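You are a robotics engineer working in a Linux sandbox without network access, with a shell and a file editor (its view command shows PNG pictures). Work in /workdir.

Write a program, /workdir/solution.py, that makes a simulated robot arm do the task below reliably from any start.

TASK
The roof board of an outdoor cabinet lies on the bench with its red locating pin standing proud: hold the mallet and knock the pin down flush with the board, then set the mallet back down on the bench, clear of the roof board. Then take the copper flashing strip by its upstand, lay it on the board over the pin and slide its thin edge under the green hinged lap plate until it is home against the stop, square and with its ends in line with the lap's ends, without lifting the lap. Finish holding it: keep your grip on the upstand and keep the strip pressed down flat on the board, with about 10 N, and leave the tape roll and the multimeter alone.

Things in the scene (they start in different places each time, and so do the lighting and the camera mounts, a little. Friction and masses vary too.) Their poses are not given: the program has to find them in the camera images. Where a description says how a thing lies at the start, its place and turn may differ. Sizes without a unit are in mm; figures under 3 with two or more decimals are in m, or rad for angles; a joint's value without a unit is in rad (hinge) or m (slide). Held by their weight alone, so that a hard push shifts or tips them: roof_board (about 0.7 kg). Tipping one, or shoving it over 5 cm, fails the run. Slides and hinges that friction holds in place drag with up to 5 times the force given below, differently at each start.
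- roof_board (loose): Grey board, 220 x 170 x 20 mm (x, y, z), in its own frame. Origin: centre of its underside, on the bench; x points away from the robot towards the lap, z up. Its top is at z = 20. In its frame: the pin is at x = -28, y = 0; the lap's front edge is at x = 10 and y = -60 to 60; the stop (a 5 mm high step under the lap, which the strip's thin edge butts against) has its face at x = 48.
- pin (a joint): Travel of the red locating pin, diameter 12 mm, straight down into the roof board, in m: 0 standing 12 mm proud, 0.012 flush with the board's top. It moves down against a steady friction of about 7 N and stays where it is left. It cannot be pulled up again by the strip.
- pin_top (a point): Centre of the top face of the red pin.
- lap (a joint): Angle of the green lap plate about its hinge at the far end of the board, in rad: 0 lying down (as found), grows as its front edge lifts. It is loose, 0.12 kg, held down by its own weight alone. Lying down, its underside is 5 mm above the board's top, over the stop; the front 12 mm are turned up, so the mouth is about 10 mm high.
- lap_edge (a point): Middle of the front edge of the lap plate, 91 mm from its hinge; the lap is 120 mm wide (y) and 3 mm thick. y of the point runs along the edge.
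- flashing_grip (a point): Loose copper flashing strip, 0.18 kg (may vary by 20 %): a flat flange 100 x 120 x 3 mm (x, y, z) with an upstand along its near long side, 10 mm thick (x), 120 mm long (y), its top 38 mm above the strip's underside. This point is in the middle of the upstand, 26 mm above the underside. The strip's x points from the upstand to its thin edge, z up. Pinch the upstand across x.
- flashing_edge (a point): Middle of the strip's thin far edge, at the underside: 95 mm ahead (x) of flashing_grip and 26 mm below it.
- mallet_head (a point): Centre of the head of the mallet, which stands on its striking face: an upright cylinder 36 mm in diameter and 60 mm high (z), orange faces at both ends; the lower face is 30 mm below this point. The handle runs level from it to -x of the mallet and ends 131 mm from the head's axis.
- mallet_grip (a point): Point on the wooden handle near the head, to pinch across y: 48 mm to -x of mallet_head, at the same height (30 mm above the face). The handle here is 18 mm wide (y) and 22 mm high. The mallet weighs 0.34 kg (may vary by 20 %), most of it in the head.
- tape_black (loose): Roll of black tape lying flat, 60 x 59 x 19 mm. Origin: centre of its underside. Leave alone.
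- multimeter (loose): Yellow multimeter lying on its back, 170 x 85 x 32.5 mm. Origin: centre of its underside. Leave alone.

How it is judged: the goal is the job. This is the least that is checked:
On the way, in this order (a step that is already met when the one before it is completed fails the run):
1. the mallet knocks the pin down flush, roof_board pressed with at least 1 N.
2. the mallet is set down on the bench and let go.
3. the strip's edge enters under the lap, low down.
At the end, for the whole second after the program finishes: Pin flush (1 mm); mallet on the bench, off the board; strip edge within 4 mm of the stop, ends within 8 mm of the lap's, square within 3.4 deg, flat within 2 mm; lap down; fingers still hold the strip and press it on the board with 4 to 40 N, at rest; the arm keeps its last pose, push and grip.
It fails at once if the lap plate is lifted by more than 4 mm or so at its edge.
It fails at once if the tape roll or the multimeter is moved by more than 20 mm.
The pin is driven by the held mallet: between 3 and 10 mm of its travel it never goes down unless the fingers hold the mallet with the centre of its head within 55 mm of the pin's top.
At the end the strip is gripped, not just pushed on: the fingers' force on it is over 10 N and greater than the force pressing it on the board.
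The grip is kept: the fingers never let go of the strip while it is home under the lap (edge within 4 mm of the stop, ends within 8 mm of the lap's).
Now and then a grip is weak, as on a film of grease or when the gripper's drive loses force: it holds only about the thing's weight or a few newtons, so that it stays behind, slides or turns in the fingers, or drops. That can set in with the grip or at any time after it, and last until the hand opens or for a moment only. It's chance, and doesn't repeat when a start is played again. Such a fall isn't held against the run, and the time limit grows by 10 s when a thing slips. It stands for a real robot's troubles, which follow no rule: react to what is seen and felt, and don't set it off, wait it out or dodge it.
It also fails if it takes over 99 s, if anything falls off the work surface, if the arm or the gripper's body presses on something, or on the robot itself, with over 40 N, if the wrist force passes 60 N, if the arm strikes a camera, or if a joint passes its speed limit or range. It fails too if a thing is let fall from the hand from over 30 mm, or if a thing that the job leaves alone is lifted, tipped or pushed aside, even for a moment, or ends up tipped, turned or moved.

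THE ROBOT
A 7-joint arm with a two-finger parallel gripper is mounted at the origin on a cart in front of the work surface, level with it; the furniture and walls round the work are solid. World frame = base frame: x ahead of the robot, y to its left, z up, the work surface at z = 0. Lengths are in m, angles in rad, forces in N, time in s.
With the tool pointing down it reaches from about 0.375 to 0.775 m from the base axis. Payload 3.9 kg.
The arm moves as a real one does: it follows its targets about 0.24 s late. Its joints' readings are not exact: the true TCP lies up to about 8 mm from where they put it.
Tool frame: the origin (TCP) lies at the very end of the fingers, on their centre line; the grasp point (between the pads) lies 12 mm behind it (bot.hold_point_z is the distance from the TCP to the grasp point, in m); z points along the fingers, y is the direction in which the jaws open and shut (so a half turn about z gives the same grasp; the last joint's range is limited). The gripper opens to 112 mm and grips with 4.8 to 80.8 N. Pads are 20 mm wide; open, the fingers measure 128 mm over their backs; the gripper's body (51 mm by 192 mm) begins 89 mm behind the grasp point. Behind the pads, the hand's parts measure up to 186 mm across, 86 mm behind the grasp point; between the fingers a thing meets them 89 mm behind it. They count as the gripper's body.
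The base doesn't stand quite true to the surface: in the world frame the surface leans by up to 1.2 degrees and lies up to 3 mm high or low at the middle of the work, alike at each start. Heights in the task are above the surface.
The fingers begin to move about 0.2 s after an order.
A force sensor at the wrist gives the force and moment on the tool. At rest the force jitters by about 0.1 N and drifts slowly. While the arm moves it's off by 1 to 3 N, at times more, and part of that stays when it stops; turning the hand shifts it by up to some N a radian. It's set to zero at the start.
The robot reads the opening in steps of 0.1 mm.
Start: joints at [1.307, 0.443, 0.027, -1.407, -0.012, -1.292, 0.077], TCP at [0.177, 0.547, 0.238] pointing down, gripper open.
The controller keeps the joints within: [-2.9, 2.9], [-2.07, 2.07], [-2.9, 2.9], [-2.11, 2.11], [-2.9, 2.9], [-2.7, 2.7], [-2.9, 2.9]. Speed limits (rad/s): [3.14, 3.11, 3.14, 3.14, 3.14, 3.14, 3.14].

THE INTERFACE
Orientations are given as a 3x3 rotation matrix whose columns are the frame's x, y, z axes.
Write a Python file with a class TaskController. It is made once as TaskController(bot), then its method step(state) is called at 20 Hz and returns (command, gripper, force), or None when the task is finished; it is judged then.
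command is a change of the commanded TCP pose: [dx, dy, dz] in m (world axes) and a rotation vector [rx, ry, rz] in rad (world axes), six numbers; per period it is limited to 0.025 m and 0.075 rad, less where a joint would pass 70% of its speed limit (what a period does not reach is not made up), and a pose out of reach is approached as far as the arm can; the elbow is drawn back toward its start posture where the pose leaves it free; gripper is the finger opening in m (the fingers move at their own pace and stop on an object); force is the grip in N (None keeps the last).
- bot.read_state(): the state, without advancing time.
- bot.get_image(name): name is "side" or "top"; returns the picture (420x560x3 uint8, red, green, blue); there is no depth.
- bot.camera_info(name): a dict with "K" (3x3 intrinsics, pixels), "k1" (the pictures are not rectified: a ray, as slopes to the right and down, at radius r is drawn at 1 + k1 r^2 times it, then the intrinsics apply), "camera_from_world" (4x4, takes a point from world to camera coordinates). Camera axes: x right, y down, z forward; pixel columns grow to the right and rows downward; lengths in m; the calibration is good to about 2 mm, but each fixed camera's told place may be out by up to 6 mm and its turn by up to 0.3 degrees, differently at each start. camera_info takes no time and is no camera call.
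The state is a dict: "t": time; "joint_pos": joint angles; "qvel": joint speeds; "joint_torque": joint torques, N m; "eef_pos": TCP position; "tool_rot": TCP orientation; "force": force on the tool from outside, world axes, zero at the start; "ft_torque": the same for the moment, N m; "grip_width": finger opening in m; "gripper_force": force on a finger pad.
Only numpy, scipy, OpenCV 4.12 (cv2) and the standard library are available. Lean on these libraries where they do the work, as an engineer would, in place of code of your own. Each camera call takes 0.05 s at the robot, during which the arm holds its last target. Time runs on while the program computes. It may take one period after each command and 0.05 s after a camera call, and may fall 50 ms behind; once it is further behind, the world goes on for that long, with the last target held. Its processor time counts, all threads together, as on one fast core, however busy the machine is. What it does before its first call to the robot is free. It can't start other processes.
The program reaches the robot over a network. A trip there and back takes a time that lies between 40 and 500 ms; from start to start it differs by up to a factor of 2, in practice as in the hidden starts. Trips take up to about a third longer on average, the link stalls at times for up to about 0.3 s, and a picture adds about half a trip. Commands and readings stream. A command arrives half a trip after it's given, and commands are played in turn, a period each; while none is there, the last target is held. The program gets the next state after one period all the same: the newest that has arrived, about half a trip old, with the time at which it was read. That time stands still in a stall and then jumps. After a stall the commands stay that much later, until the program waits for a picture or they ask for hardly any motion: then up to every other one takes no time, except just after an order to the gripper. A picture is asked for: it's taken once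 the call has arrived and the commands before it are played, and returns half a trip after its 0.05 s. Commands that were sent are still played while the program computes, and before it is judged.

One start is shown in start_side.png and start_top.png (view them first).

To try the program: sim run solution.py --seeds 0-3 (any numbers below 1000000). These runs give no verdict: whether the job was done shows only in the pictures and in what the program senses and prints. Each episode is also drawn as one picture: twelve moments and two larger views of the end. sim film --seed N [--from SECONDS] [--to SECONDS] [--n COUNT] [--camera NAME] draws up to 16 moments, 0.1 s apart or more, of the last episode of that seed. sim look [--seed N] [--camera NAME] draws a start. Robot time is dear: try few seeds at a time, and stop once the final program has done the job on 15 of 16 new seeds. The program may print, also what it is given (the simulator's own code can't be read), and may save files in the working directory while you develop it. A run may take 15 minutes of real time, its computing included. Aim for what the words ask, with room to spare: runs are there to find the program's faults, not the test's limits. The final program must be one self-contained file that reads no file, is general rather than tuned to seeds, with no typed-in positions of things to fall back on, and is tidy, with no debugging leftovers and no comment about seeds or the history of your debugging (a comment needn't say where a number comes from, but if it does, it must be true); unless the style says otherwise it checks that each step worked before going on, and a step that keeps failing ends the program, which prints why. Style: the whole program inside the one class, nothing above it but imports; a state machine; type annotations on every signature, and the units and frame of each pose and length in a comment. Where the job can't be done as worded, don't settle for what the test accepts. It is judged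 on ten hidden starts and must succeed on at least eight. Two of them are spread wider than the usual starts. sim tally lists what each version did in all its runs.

View /workdir/start_side.png

View /workdir/start_top.png

```bash
cd /workdir; ls -la; sim --help; sim run --help; sim look --help; sim film --help; nproc; python3 -V
```

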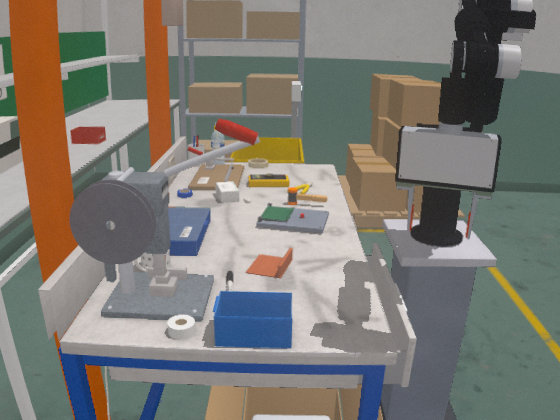

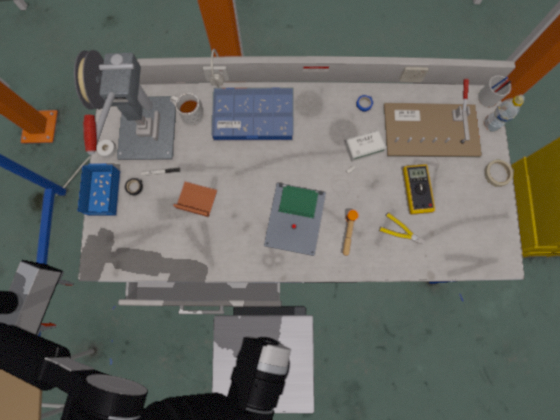

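```text
total 672
drwxr-xr-x  3 agent agent   4096 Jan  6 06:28 .
drwxr-xr-x 23 root  root    4096 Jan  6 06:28 ..
drwxr-xr-x  2 agent agent   4096 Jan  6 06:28 pics
-rw-r--r--  1 agent agent 357342 Jan  1  1970 start_side.png
-rw-r--r--  1 agent agent 312779 Jan  1  1970 start_top.png
usage: sim [-h] {run,look,film,tally} ...

positional arguments:
  {run,look,film,tally}

options:
  -h, --help            show this help message and exit
usage: sim run [-h] [--seeds SEEDS] [--film] program

positional arguments:
  program

options:
  -h, --help     show this help message and exit
  --seeds SEEDS
  --film
usage: sim look [-h] [--seed SEED] [--camera CAMERA]

options:
  -h, --help       show this help message and exit
  --seed SEED
  --camera CAMERA
usage: sim film [-h] [--seed SEED] [--from START] [--to STOP] [--n N]
                [--camera CAMERA]

options:
  -h, --help       show this help message and exit
  --seed SEED
  --from START
  --to STOP
  --n N
  --camera CAMERA
4
Python 3.13.15
```

```bash
cd /workdir; mkdir -p dev data; cat > dev/probe.py <<'E'
import numpy as np, pickle, os, time, glob
class TaskController:
    def __init__(s, bot):
        s.bot=bot; s.n=0
    def step(s, st):
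        b=s.bot
        d={'st':st}
        for c in ('top','side'):
            d[c]=[b.get_image(c) for i in range(3)]; d[c+'_info']=b.camera_info(c)
        n=len(glob.glob('/workdir/data/p*.pkl'))
        pickle.dump(d,open(f'/workdir/data/p{n:02d}.pkl','wb'))
        if n==0:
            print(st, d['top_info'], d['side_info'], b.hold_point_z, [a for a in dir(b)])
        print(n,b.read_state()['t'])
        return None
E
sim run dev/probe.py --seeds 0-11; ls data pics; sim tally; python3 -c "import cv2,scipy,matplotlib"
```

```text
seed 0: ran (3.93 s)
  peaks (forces smoothed over 0.04 s; joint_speed as a share of its limit): {'wrist_N': 0.03, 'joint_speed': 0.0}
  printed:
    {'t': 0.0, 'joint_pos': array([ 1.30687903,  0.44352009,  0.02747716, -1.4080244 , -0.01210726,
           -1.29161032,  0.07700766]), 'qvel': array([-0.00070524, -0.00011417, -0.00083802,  0.00020625,  0.00030619,
            0.00172823,  0.0001955 ]), 'joint_torque': array([ 4.73397256e-01, -3.26184687e+01, -1.23092110e+00,  1.30172605e+01,
           -6.70163556e-01, -1.50924114e-03,  4.37032618e-03]), 'eef_pos': array([0.17678716, 0.54676102, 0.23783448]), 'tool_rot': array([[ 3.07678163e-01,  9.51490368e-01, -4.77752554e-04],
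           [ 9.51489452e-01, -3.07678530e-01, -1.32075403e-03],
           [-1.40367894e-03, -4.82093430e-05, -9.99999014e-01]]), 'force': array([0., 0., 0.]), 'ft_torque': array([-0.00339271, -0.00219453, -0.00510317]), 'gripper_force': 0.0, 'grip_width': 0.112104} {'K': array([[407.31031916,   0.        , 281.22744074],
           [  0.        , 407.31031916, 208.71217699],
           [  0.        ,   0.        ,   1.        ]]), 'k1': -0.09668768174932121, 'camera_from_world': array([[-4.21623462e-03, -9.99896107e-01,  1.37840121e-02,
            -4.33219793e-02],
           [-9.73228932e-01,  9.35396947e-04, -2.29835967e-01,
             5.13100188e-01],
           [ 2.29799195e-01, -1.43840417e-02, -9.73131764e-01,
             1.24653035e+00],
           [ 0.00000000e+00,  0.00000000e+00,  0.00000000e+00,
             1.00000000e+00]])} {'K': array([[494.27327054,   0.        , 283.78898253],
           [  0.        , 494.27327054, 213.82315641],
           [  0.        ,   0.        ,   1.        ]]), 'k1': -0.18167759919330934, 'camera_from_world': array([[-0.99963405, -0.00795314, -0.02585579,  0.49671684],
           [ 0.02192664,  0.32155848, -0.94663581,  0.0608998 ],
           [ 0.01584287, -0.94685632, -0.32126642,  1.57936574],
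           [ 0.        ,  0.        ,  0.        ,  1.        ]])} 0.0115 ['MotionError', '__class__', '__delattr__', '__dict__', '__dir__', '__doc__', '__eq__', '__format__', '__ge__', '__getattribute__', '__getstate__', '__gt__', '__hash__', '__init__', '__init_subclass__', '__le__', '__lt__', '__module__', '__ne__', '__new__', '__reduce__', '__reduce_ex__', '__repr__', '__setattr__', '__sizeof__', '__str__', '__subclasshook__', '__weakref__', 'camera_info', 'get_image', 'hold_point_z', 'read_state']
    0 2.5167
seed 1: ran (3.43 s)
  peaks (forces smoothed over 0.04 s; joint_speed as a share of its limit): {'wrist_N': 0.03, 'joint_speed': 0.0}
  printed:
    2 1.9917
seed 2: ran (3.36 s)
  peaks (forces smoothed over 0.04 s; joint_speed as a share of its limit): {'wrist_N': 0.03, 'joint_speed': 0.0}
  printed:
    1 1.9667
seed 3: ran (4.52 s)
  peaks (forces smoothed over 0.04 s; joint_speed as a share of its limit): {'wrist_N': 0.03, 'joint_speed': 0.0}
  printed:
    3 3.0583
seed 4: ran (4.24 s)
  peaks (forces smoothed over 0.04 s; joint_speed as a share of its limit): {'wrist_N': 0.03, 'joint_speed': 0.0}
  printed:
    6 2.8167
seed 5: ran (3.6 s)
  peaks (forces smoothed over 0.04 s; joint_speed as a share of its limit): {'wrist_N': 0.03, 'joint_speed': 0.0}
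  printed:
    4 2.1833
seed 6: ran (4.61 s)
  peaks (forces smoothed over 0.04 s; joint_speed as a share of its limit): {'wrist_N': 0.03, 'joint_speed': 0.0}
  printed:
    5 3.1
seed 7: ran (4.23 s)
  peaks (forces smoothed over 0.04 s; joint_speed as a share of its limit): {'wrist_N': 0.03, 'joint_speed': 0.0}
  printed:
    7 2.7917
seed 8: ran (4.52 s)
  peaks (forces smoothed over 0.04 s; joint_speed as a share of its limit): {'wrist_N': 0.03, 'joint_speed': 0.0}
  printed:
    10 3.075
seed 9: ran (3.97 s)
  peaks (forces smoothed over 0.04 s; joint_speed as a share of its limit): {'wrist_N': 0.03, 'joint_speed': 0.0}
  printed:
    11 2.5333
seed 10: ran (4.81 s)
  peaks (forces smoothed over 0.04 s; joint_speed as a share of its limit): {'wrist_N': 0.03, 'joint_speed': 0.0}
  printed:
    9 3.35
seed 11: ran (4.23 s)
  peaks (forces smoothed over 0.04 s; joint_speed as a share of its limit): {'wrist_N': 0.03, 'joint_speed': 0.0}
  printed:
    8 2.8
12 run
data:
p00.pkl
p01.pkl
p02.pkl
p03.pkl
p04.pkl
p05.pkl
p06.pkl
p07.pkl
p08.pkl
p09.pkl
p10.pkl
p11.pkl

pics:
version 1, dev/probe.py: 12 runs, on seeds 0-11; peak wrist force 0 N, highest fall 0 mm, largest shift of a thing to be left alone 0 mm
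The program as it stands hasn't run.
Traceback (most recent call last):
  File "<string>", line 1, in <module>
    import cv2,scipy,matplotlib
ModuleNotFoundError: No module named 'matplotlib'
```

```bash
cd /workdir; cat > dev/v.py <<'E'
import pickle,cv2,numpy as np,glob
D=[pickle.load(open(f,'rb')) for f in sorted(glob.glob('data/p*.pkl'))]
for d in D:
    for c in('top','side'):
        T=d[c+'_info']['camera_from_world']; print(c,np.round(-T[:3,:3].T@T[:3,3],3),np.round(T[2,:3],3),d[c+'_info']['K'][0,0].round(1),round(d[c+'_info']['k1'],3),end=' | ')
    print(np.std(d['top'][0].astype(float)-d['top'][1]))
t=[cv2.resize(d['top'][0][110:300,70:530],None,fx=1.4,fy=1.4,interpolation=cv2.INTER_CUBIC) for d in D]
cv2.imwrite('pics/t.png',np.vstack([np.hstack(t[i:i+3]) for i in range(0,12,3)])[...,::-1])
t=[cv2.resize(d['side'][0][150:330,170:400],None,fx=2,fy=2,interpolation=cv2.INTER_CUBIC) for d in D]
cv2.imwrite('pics/s.png',np.vstack([np.hstack(t[i:i+4]) for i in range(0,12,4)])[...,::-1])
d=D[0]
cv2.imwrite('pics/z.png',np.vstack([cv2.resize(d['top'][0][165:275,160:380],None,fx=7,fy=7,interpolation=cv2.INTER_CUBIC),cv2.resize(d['side'][0][175:290,190:410],None,fx=7,fy=7,interpolation=cv2.INTER_CUBIC)])[...,::-1])
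E
python3 dev/v.py
```

View /workdir/pics/t.png

View /workdir/pics/s.png

View /workdir/pics/z.png

```text
top [ 0.213 -0.026  1.332] [ 0.23  -0.014 -0.973] 407.3 -0.097 | side [0.47  1.48  0.578] [ 0.016 -0.947 -0.321] 494.3 -0.182 | 1.85792533651798
top [ 0.198 -0.044  1.356] [ 0.225 -0.01  -0.974] 407.3 -0.097 | side [0.493 1.48  0.596] [ 0.017 -0.943 -0.333] 494.3 -0.182 | 1.9562328355648226
top [ 0.213 -0.037  1.327] [ 0.206 -0.019 -0.978] 407.3 -0.097 | side [0.487 1.485 0.601] [ 0.003 -0.942 -0.336] 494.3 -0.182 | 1.9330856311144642
top [ 0.214 -0.044  1.351] [ 0.213 -0.01  -0.977] 407.3 -0.097 | side [0.47  1.477 0.593] [ 0.022 -0.942 -0.335] 494.3 -0.182 | 1.9490074304947287
top [ 0.189 -0.038  1.354] [ 0.237 -0.017 -0.971] 407.3 -0.097 | side [0.499 1.475 0.587] [ 0.    -0.942 -0.336] 494.3 -0.182 | 2.0136394942747953
top [ 0.197 -0.057  1.355] [ 0.221 -0.007 -0.975] 407.3 -0.097 | side [0.473 1.475 0.602] [ 0.015 -0.939 -0.344] 494.3 -0.182 | 2.1396691839943562
top [ 0.215 -0.038  1.324] [ 0.231 -0.022 -0.973] 407.3 -0.097 | side [0.476 1.486 0.602] [ 0.024 -0.945 -0.327] 494.3 -0.182 | 1.8770207784600457
top [ 0.214 -0.028  1.324] [ 0.214 -0.039 -0.976] 407.3 -0.097 | side [0.472 1.461 0.572] [ 0.019 -0.948 -0.319] 494.3 -0.182 | 2.0586183106913714
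top [ 0.19  -0.04   1.325] [ 0.246 -0.011 -0.969] 407.3 -0.097 | side [0.475 1.477 0.583] [ 0.022 -0.947 -0.321] 494.3 -0.182 | 1.8961878764182571
top [ 0.201 -0.042  1.358] [ 0.223 -0.027 -0.975] 407.3 -0.097 | side [0.485 1.5   0.578] [ 0.007 -0.947 -0.32 ] 494.3 -0.182 | 1.7975996490596342
top [ 0.188 -0.032  1.345] [ 0.24  -0.027 -0.97 ] 407.3 -0.097 | side [0.498 1.488 0.595] [ 0.012 -0.943 -0.333] 494.3 -0.182 | 1.9313552686000282
top [ 0.186 -0.043  1.351] [ 0.24   0.001 -0.971] 407.3 -0.097 | side [0.489 1.46  0.585] [ 0.021 -0.94  -0.34 ] 494.3 -0.182 | 2.028568031944331
```

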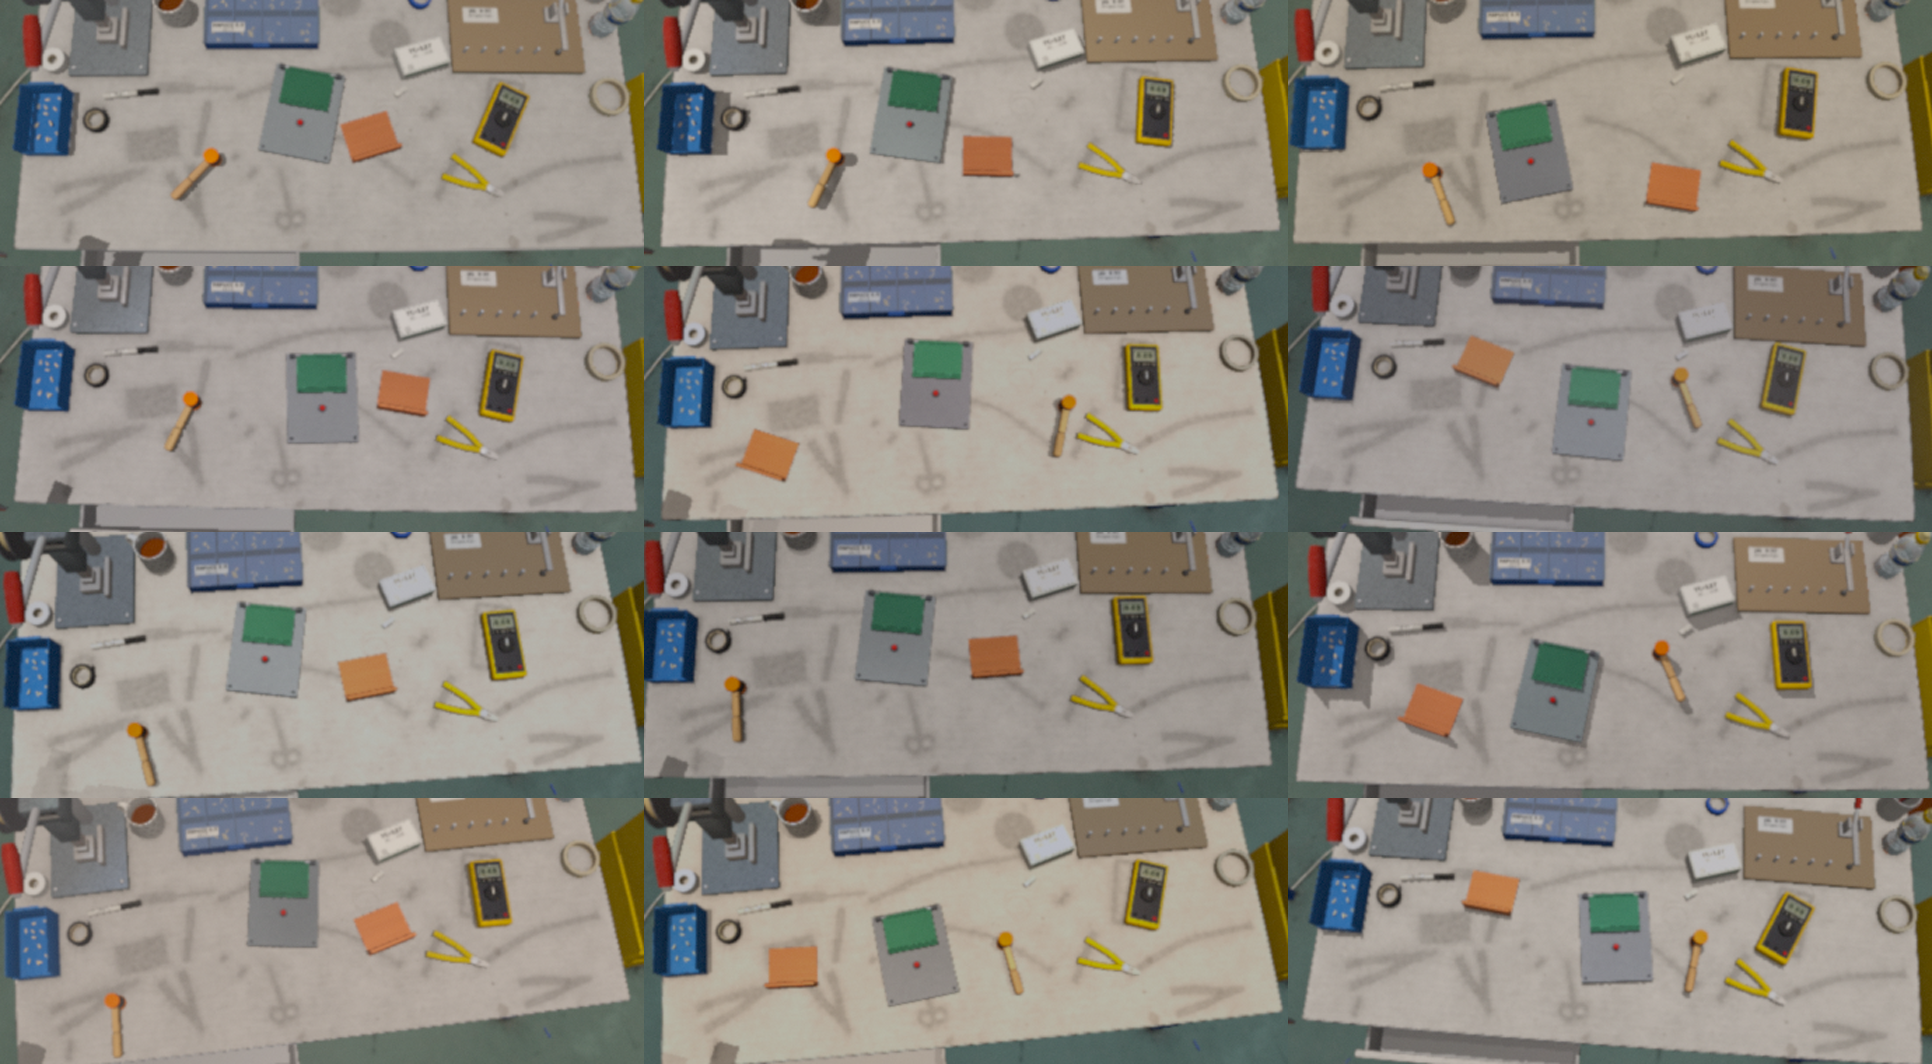

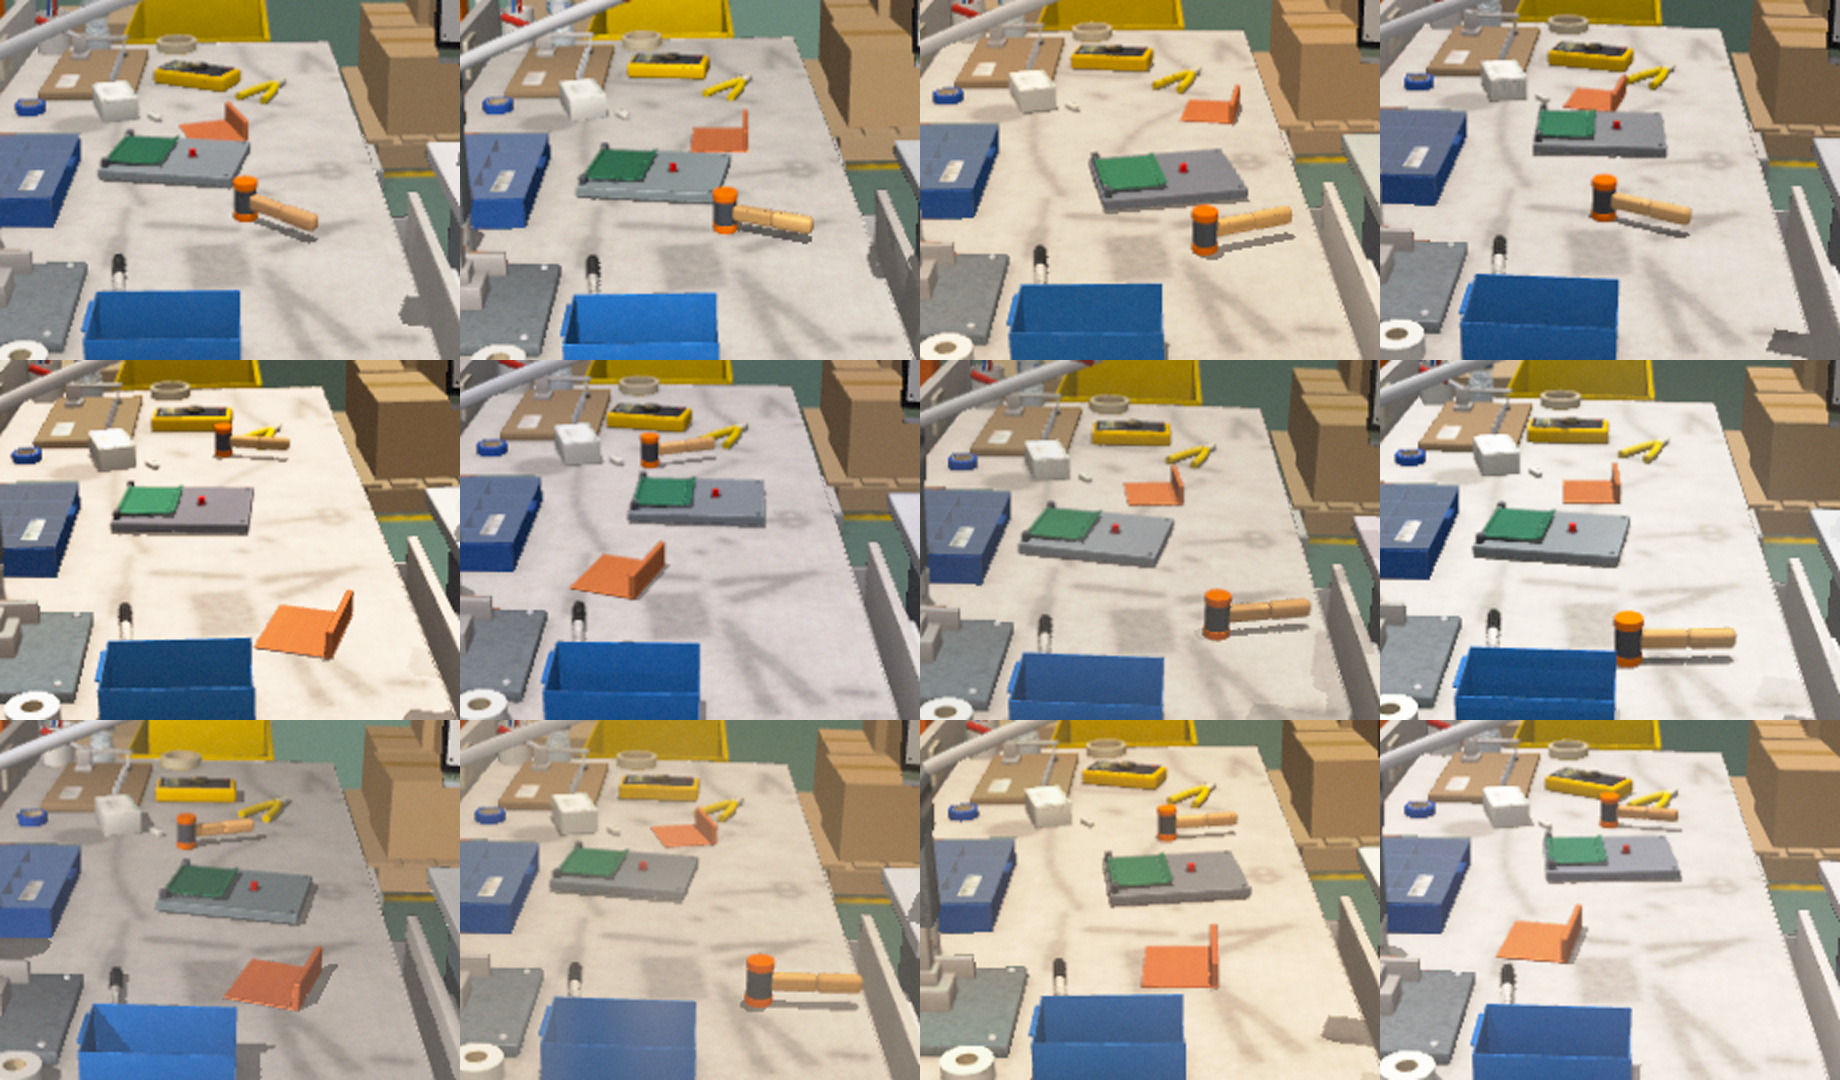

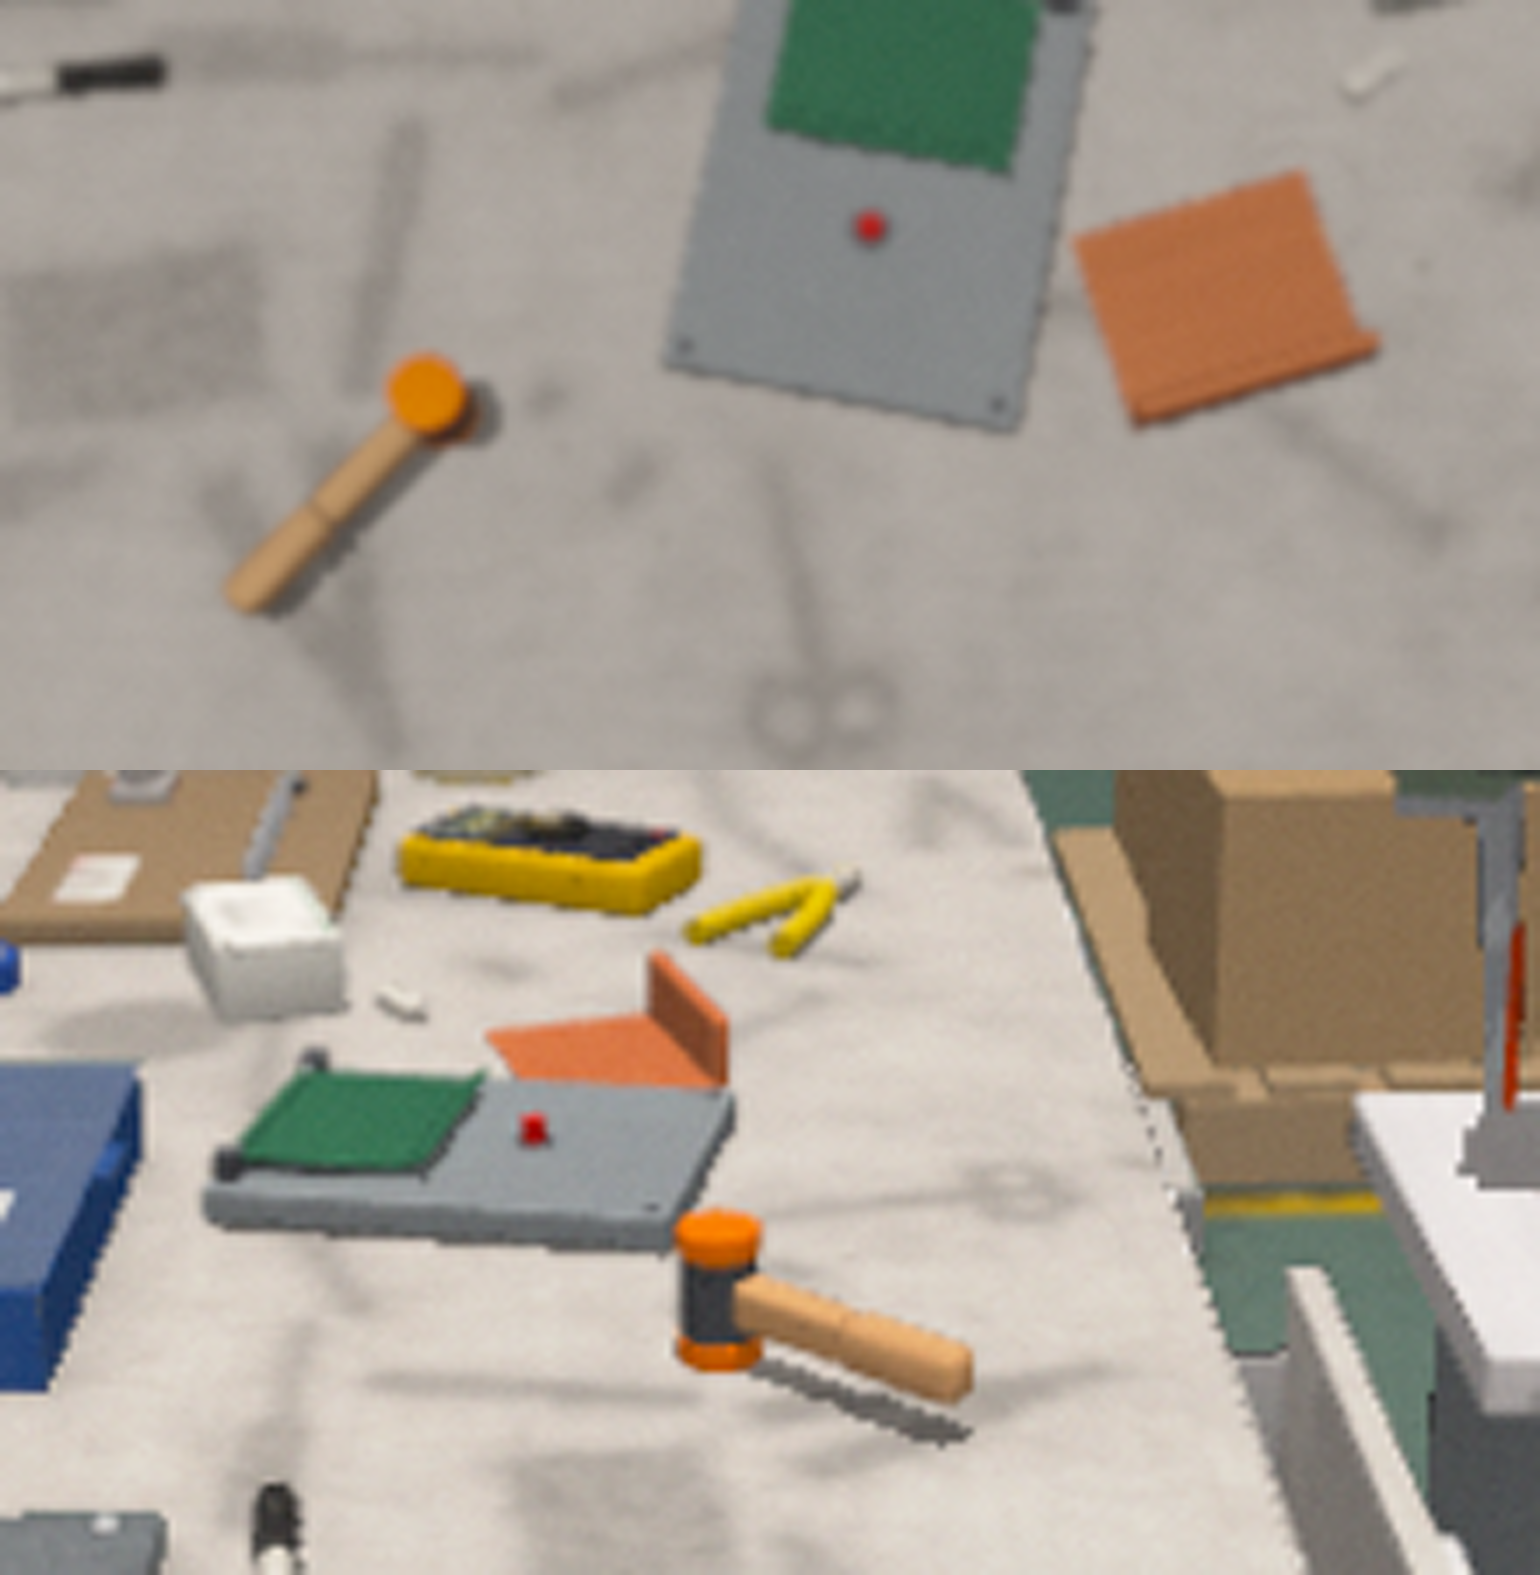

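```bash
cd /workdir; cat > dev/v2.py <<'E'
import pickle,cv2,numpy as np,glob
D=[pickle.load(open(f,'rb')) for f in sorted(glob.glob('data/p*.pkl'))]
def bp(info,uv,z):
    n=cv2.undistortPoints(np.array(uv,float).reshape(-1,1,2),info['K'],np.array([info['k1'],0,0,0])).reshape(-1,2)
    T=info['camera_from_world'];o=-T[:3,:3].T@T[:3,3];d=np.c_[n,np.ones(len(n))]@T[:3,:3]
    return o+d*((z-o[2])/d[:,2])[:,None]
for d in D:
    im=d['top'][0]; hsv=cv2.cvtColor(im.astype(np.float32)/255,cv2.COLOR_RGB2HSV)
    H,S,V=cv2.split(hsv); H=np.where(H>300,H-360,H)
    print('--')
    for nm,m,z in(('warm',(H>8)&(H<42)&(S>.35),.02),('or',(H>8)&(H<42)&(S>.82),.06),('green',(H>120)&(H<170)&(S>.38),.028),('red',(H<10)&(S>.45),.032)):
        n,l,st,c=cv2.connectedComponentsWithStats(m.astype(np.uint8))
        for i in range(1,n):
            p=bp(d['top_info'],c[i],z)[0]
            if st[i,4]>(5 if nm=='red' else 25) and .25<p[0]<.75 and abs(p[1])<.6:
                k=l==i;print(nm,st[i,4],p[:2].round(3),np.median(H[k]).round(),np.median(S[k]).round(2),np.median(V[k]).round(2))
t=[cv2.resize(D[i]['side'][0][170:310,230:380],None,fx=6,fy=6,interpolation=cv2.INTER_NEAREST) for i in (7,8,10,4)]
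cv2.imwrite('pics/z.png',np.vstack([np.hstack(t[:2]),np.hstack(t[2:])])[...,::-1])
E
python3 dev/v2.py
```

View /workdir/pics/z.png

```text
--
warm 1002 [ 0.527 -0.22 ] 22.0 0.62 0.69
warm 339 [0.445 0.182] 31.0 0.46 0.72
or 77 [0.472 0.149] 35.0 1.0 0.83
green 833 [ 0.643 -0.071] 147.0 0.47 0.4
red 9 [ 0.559 -0.054] 1.0 0.71 0.62
red 8 [ 0.505 -0.538] 0.0 0.61 0.45
--
warm 989 [ 0.461 -0.169] 22.0 0.63 0.67
warm 329 [0.427 0.214] 34.0 0.49 0.71
or 72 [0.462 0.19 ] 35.0 1.0 0.82
green 818 [0.626 0.002] 146.0 0.47 0.39
red 10 [0.542 0.016] 1.0 0.66 0.59
--
warm 40 [ 0.564 -0.554] 38.0 0.54 0.41
warm 33 [ 0.531 -0.53 ] 40.0 0.52 0.38
warm 353 [0.375 0.276] 34.0 0.51 0.71
warm 1096 [ 0.37  -0.267] 24.0 0.67 0.71
or 78 [0.412 0.286] 32.0 1.0 0.78
green 907 [0.517 0.078] 141.0 0.45 0.44
red 10 [ 0.503 -0.596] 1.0 0.61 0.42
red 14 [0.435 0.063] 3.0 0.71 0.6
--
warm 944 [ 0.538 -0.316] 22.0 0.6 0.7
warm 324 [0.467 0.21 ] 33.0 0.43 0.72
or 71 [0.502 0.187] 33.0 1.0 0.83
green 842 [ 0.58  -0.116] 151.0 0.45 0.44
red 10 [ 0.495 -0.119] -0.0 0.65 0.62
red 8 [ 0.497 -0.571] -2.0 0.61 0.44
--
warm 296 [ 0.461 -0.355] 35.0 0.49 0.67
warm 997 [0.404 0.35 ] 26.0 0.64 0.71
or 63 [ 0.498 -0.361] 39.0 1.0 0.71
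green 809 [ 0.624 -0.058] 145.0 0.46 0.49
red 11 [ 0.54  -0.051] 2.0 0.66 0.6
red 10 [ 0.504 -0.585] 1.0 0.55 0.43
--
warm 905 [0.592 0.183] 25.0 0.53 0.66
warm 202 [ 0.542 -0.312] 35.0 0.4 0.64
warm 31 [ 0.534 -0.505] 39.0 0.46 0.42
green 334 [ 0.542 -0.086] 152.0 0.39 0.48
red 9 [ 0.455 -0.085] 0.0 0.53 0.57
--
warm 997 [ 0.498 -0.231] 28.0 0.58 0.72
warm 326 [0.365 0.298] 34.0 0.48 0.69
or 74 [0.404 0.302] 38.0 1.0 0.72
green 834 [ 0.64 -0.01] 146.0 0.45 0.47
red 10 [0.556 0.004] 2.0 0.65 0.6
red 9 [ 0.494 -0.598] 0.0 0.64 0.49
--
warm 987 [ 0.532 -0.21 ] 23.0 0.65 0.61
warm 26 [ 0.554 -0.59 ] 41.0 0.52 0.38
warm 360 [0.423 0.394] 33.0 0.51 0.61
or 77 [0.463 0.39 ] 37.0 1.0 0.69
green 862 [0.639 0.018] 151.0 0.48 0.37
red 11 [0.553 0.027] 1.0 0.67 0.56
red 9 [ 0.537 -0.578] 1.0 0.64 0.4
--
warm 28 [ 0.713 -0.545] 32.0 0.35 0.53
warm 29 [ 0.703 -0.51 ] 31.0 0.35 0.54
warm 54 [ 0.638 -0.572] 40.0 0.54 0.44
warm 316 [ 0.534 -0.254] 31.0 0.47 0.68
warm 36 [ 0.511 -0.56 ] 38.0 0.55 0.42
warm 1057 [0.419 0.297] 21.0 0.61 0.69
or 67 [ 0.568 -0.232] 31.0 1.0 0.74
green 900 [0.53  0.001] 153.0 0.48 0.38
red 9 [ 0.511 -0.581] -2.0 0.6 0.42
red 13 [0.447 0.017] -1.0 0.61 0.53
--
warm 204 [ 0.572 -0.584] 40.0 0.54 0.52
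warm 33 [ 0.513 -0.525] 39.0 0.51 0.44
warm 965 [ 0.502 -0.29 ] 23.0 0.59 0.76
warm 329 [0.357 0.368] 31.0 0.46 0.72
or 46 [0.398 0.361] 28.0 0.84 0.8
green 268 [ 0.664 -0.077] 146.0 0.39 0.44
red 10 [ 0.568 -0.054] 2.0 0.59 0.62
red 8 [ 0.499 -0.592] 0.0 0.58 0.46
--
warm 48 [ 0.538 -0.541] 39.0 0.55 0.47
warm 235 [ 0.442 -0.228] 35.0 0.5 0.69
warm 1014 [0.474 0.288] 26.0 0.61 0.73
or 42 [ 0.487 -0.216] 41.0 1.0 0.73
green 852 [0.535 0.003] 141.0 0.45 0.47
red 10 [ 0.51 -0.59] 2.0 0.62 0.48
red 12 [ 0.451 -0.007] 4.0 0.64 0.63
--
warm 918 [0.608 0.193] 26.0 0.61 0.75
warm 297 [ 0.487 -0.311] 32.0 0.49 0.69
or 53 [ 0.523 -0.313] 39.0 0.86 0.75
green 838 [ 0.578 -0.109] 153.0 0.48 0.49
red 9 [ 0.493 -0.119] 1.0 0.63 0.64
red 11 [ 0.509 -0.526] 0.0 0.58 0.41
```

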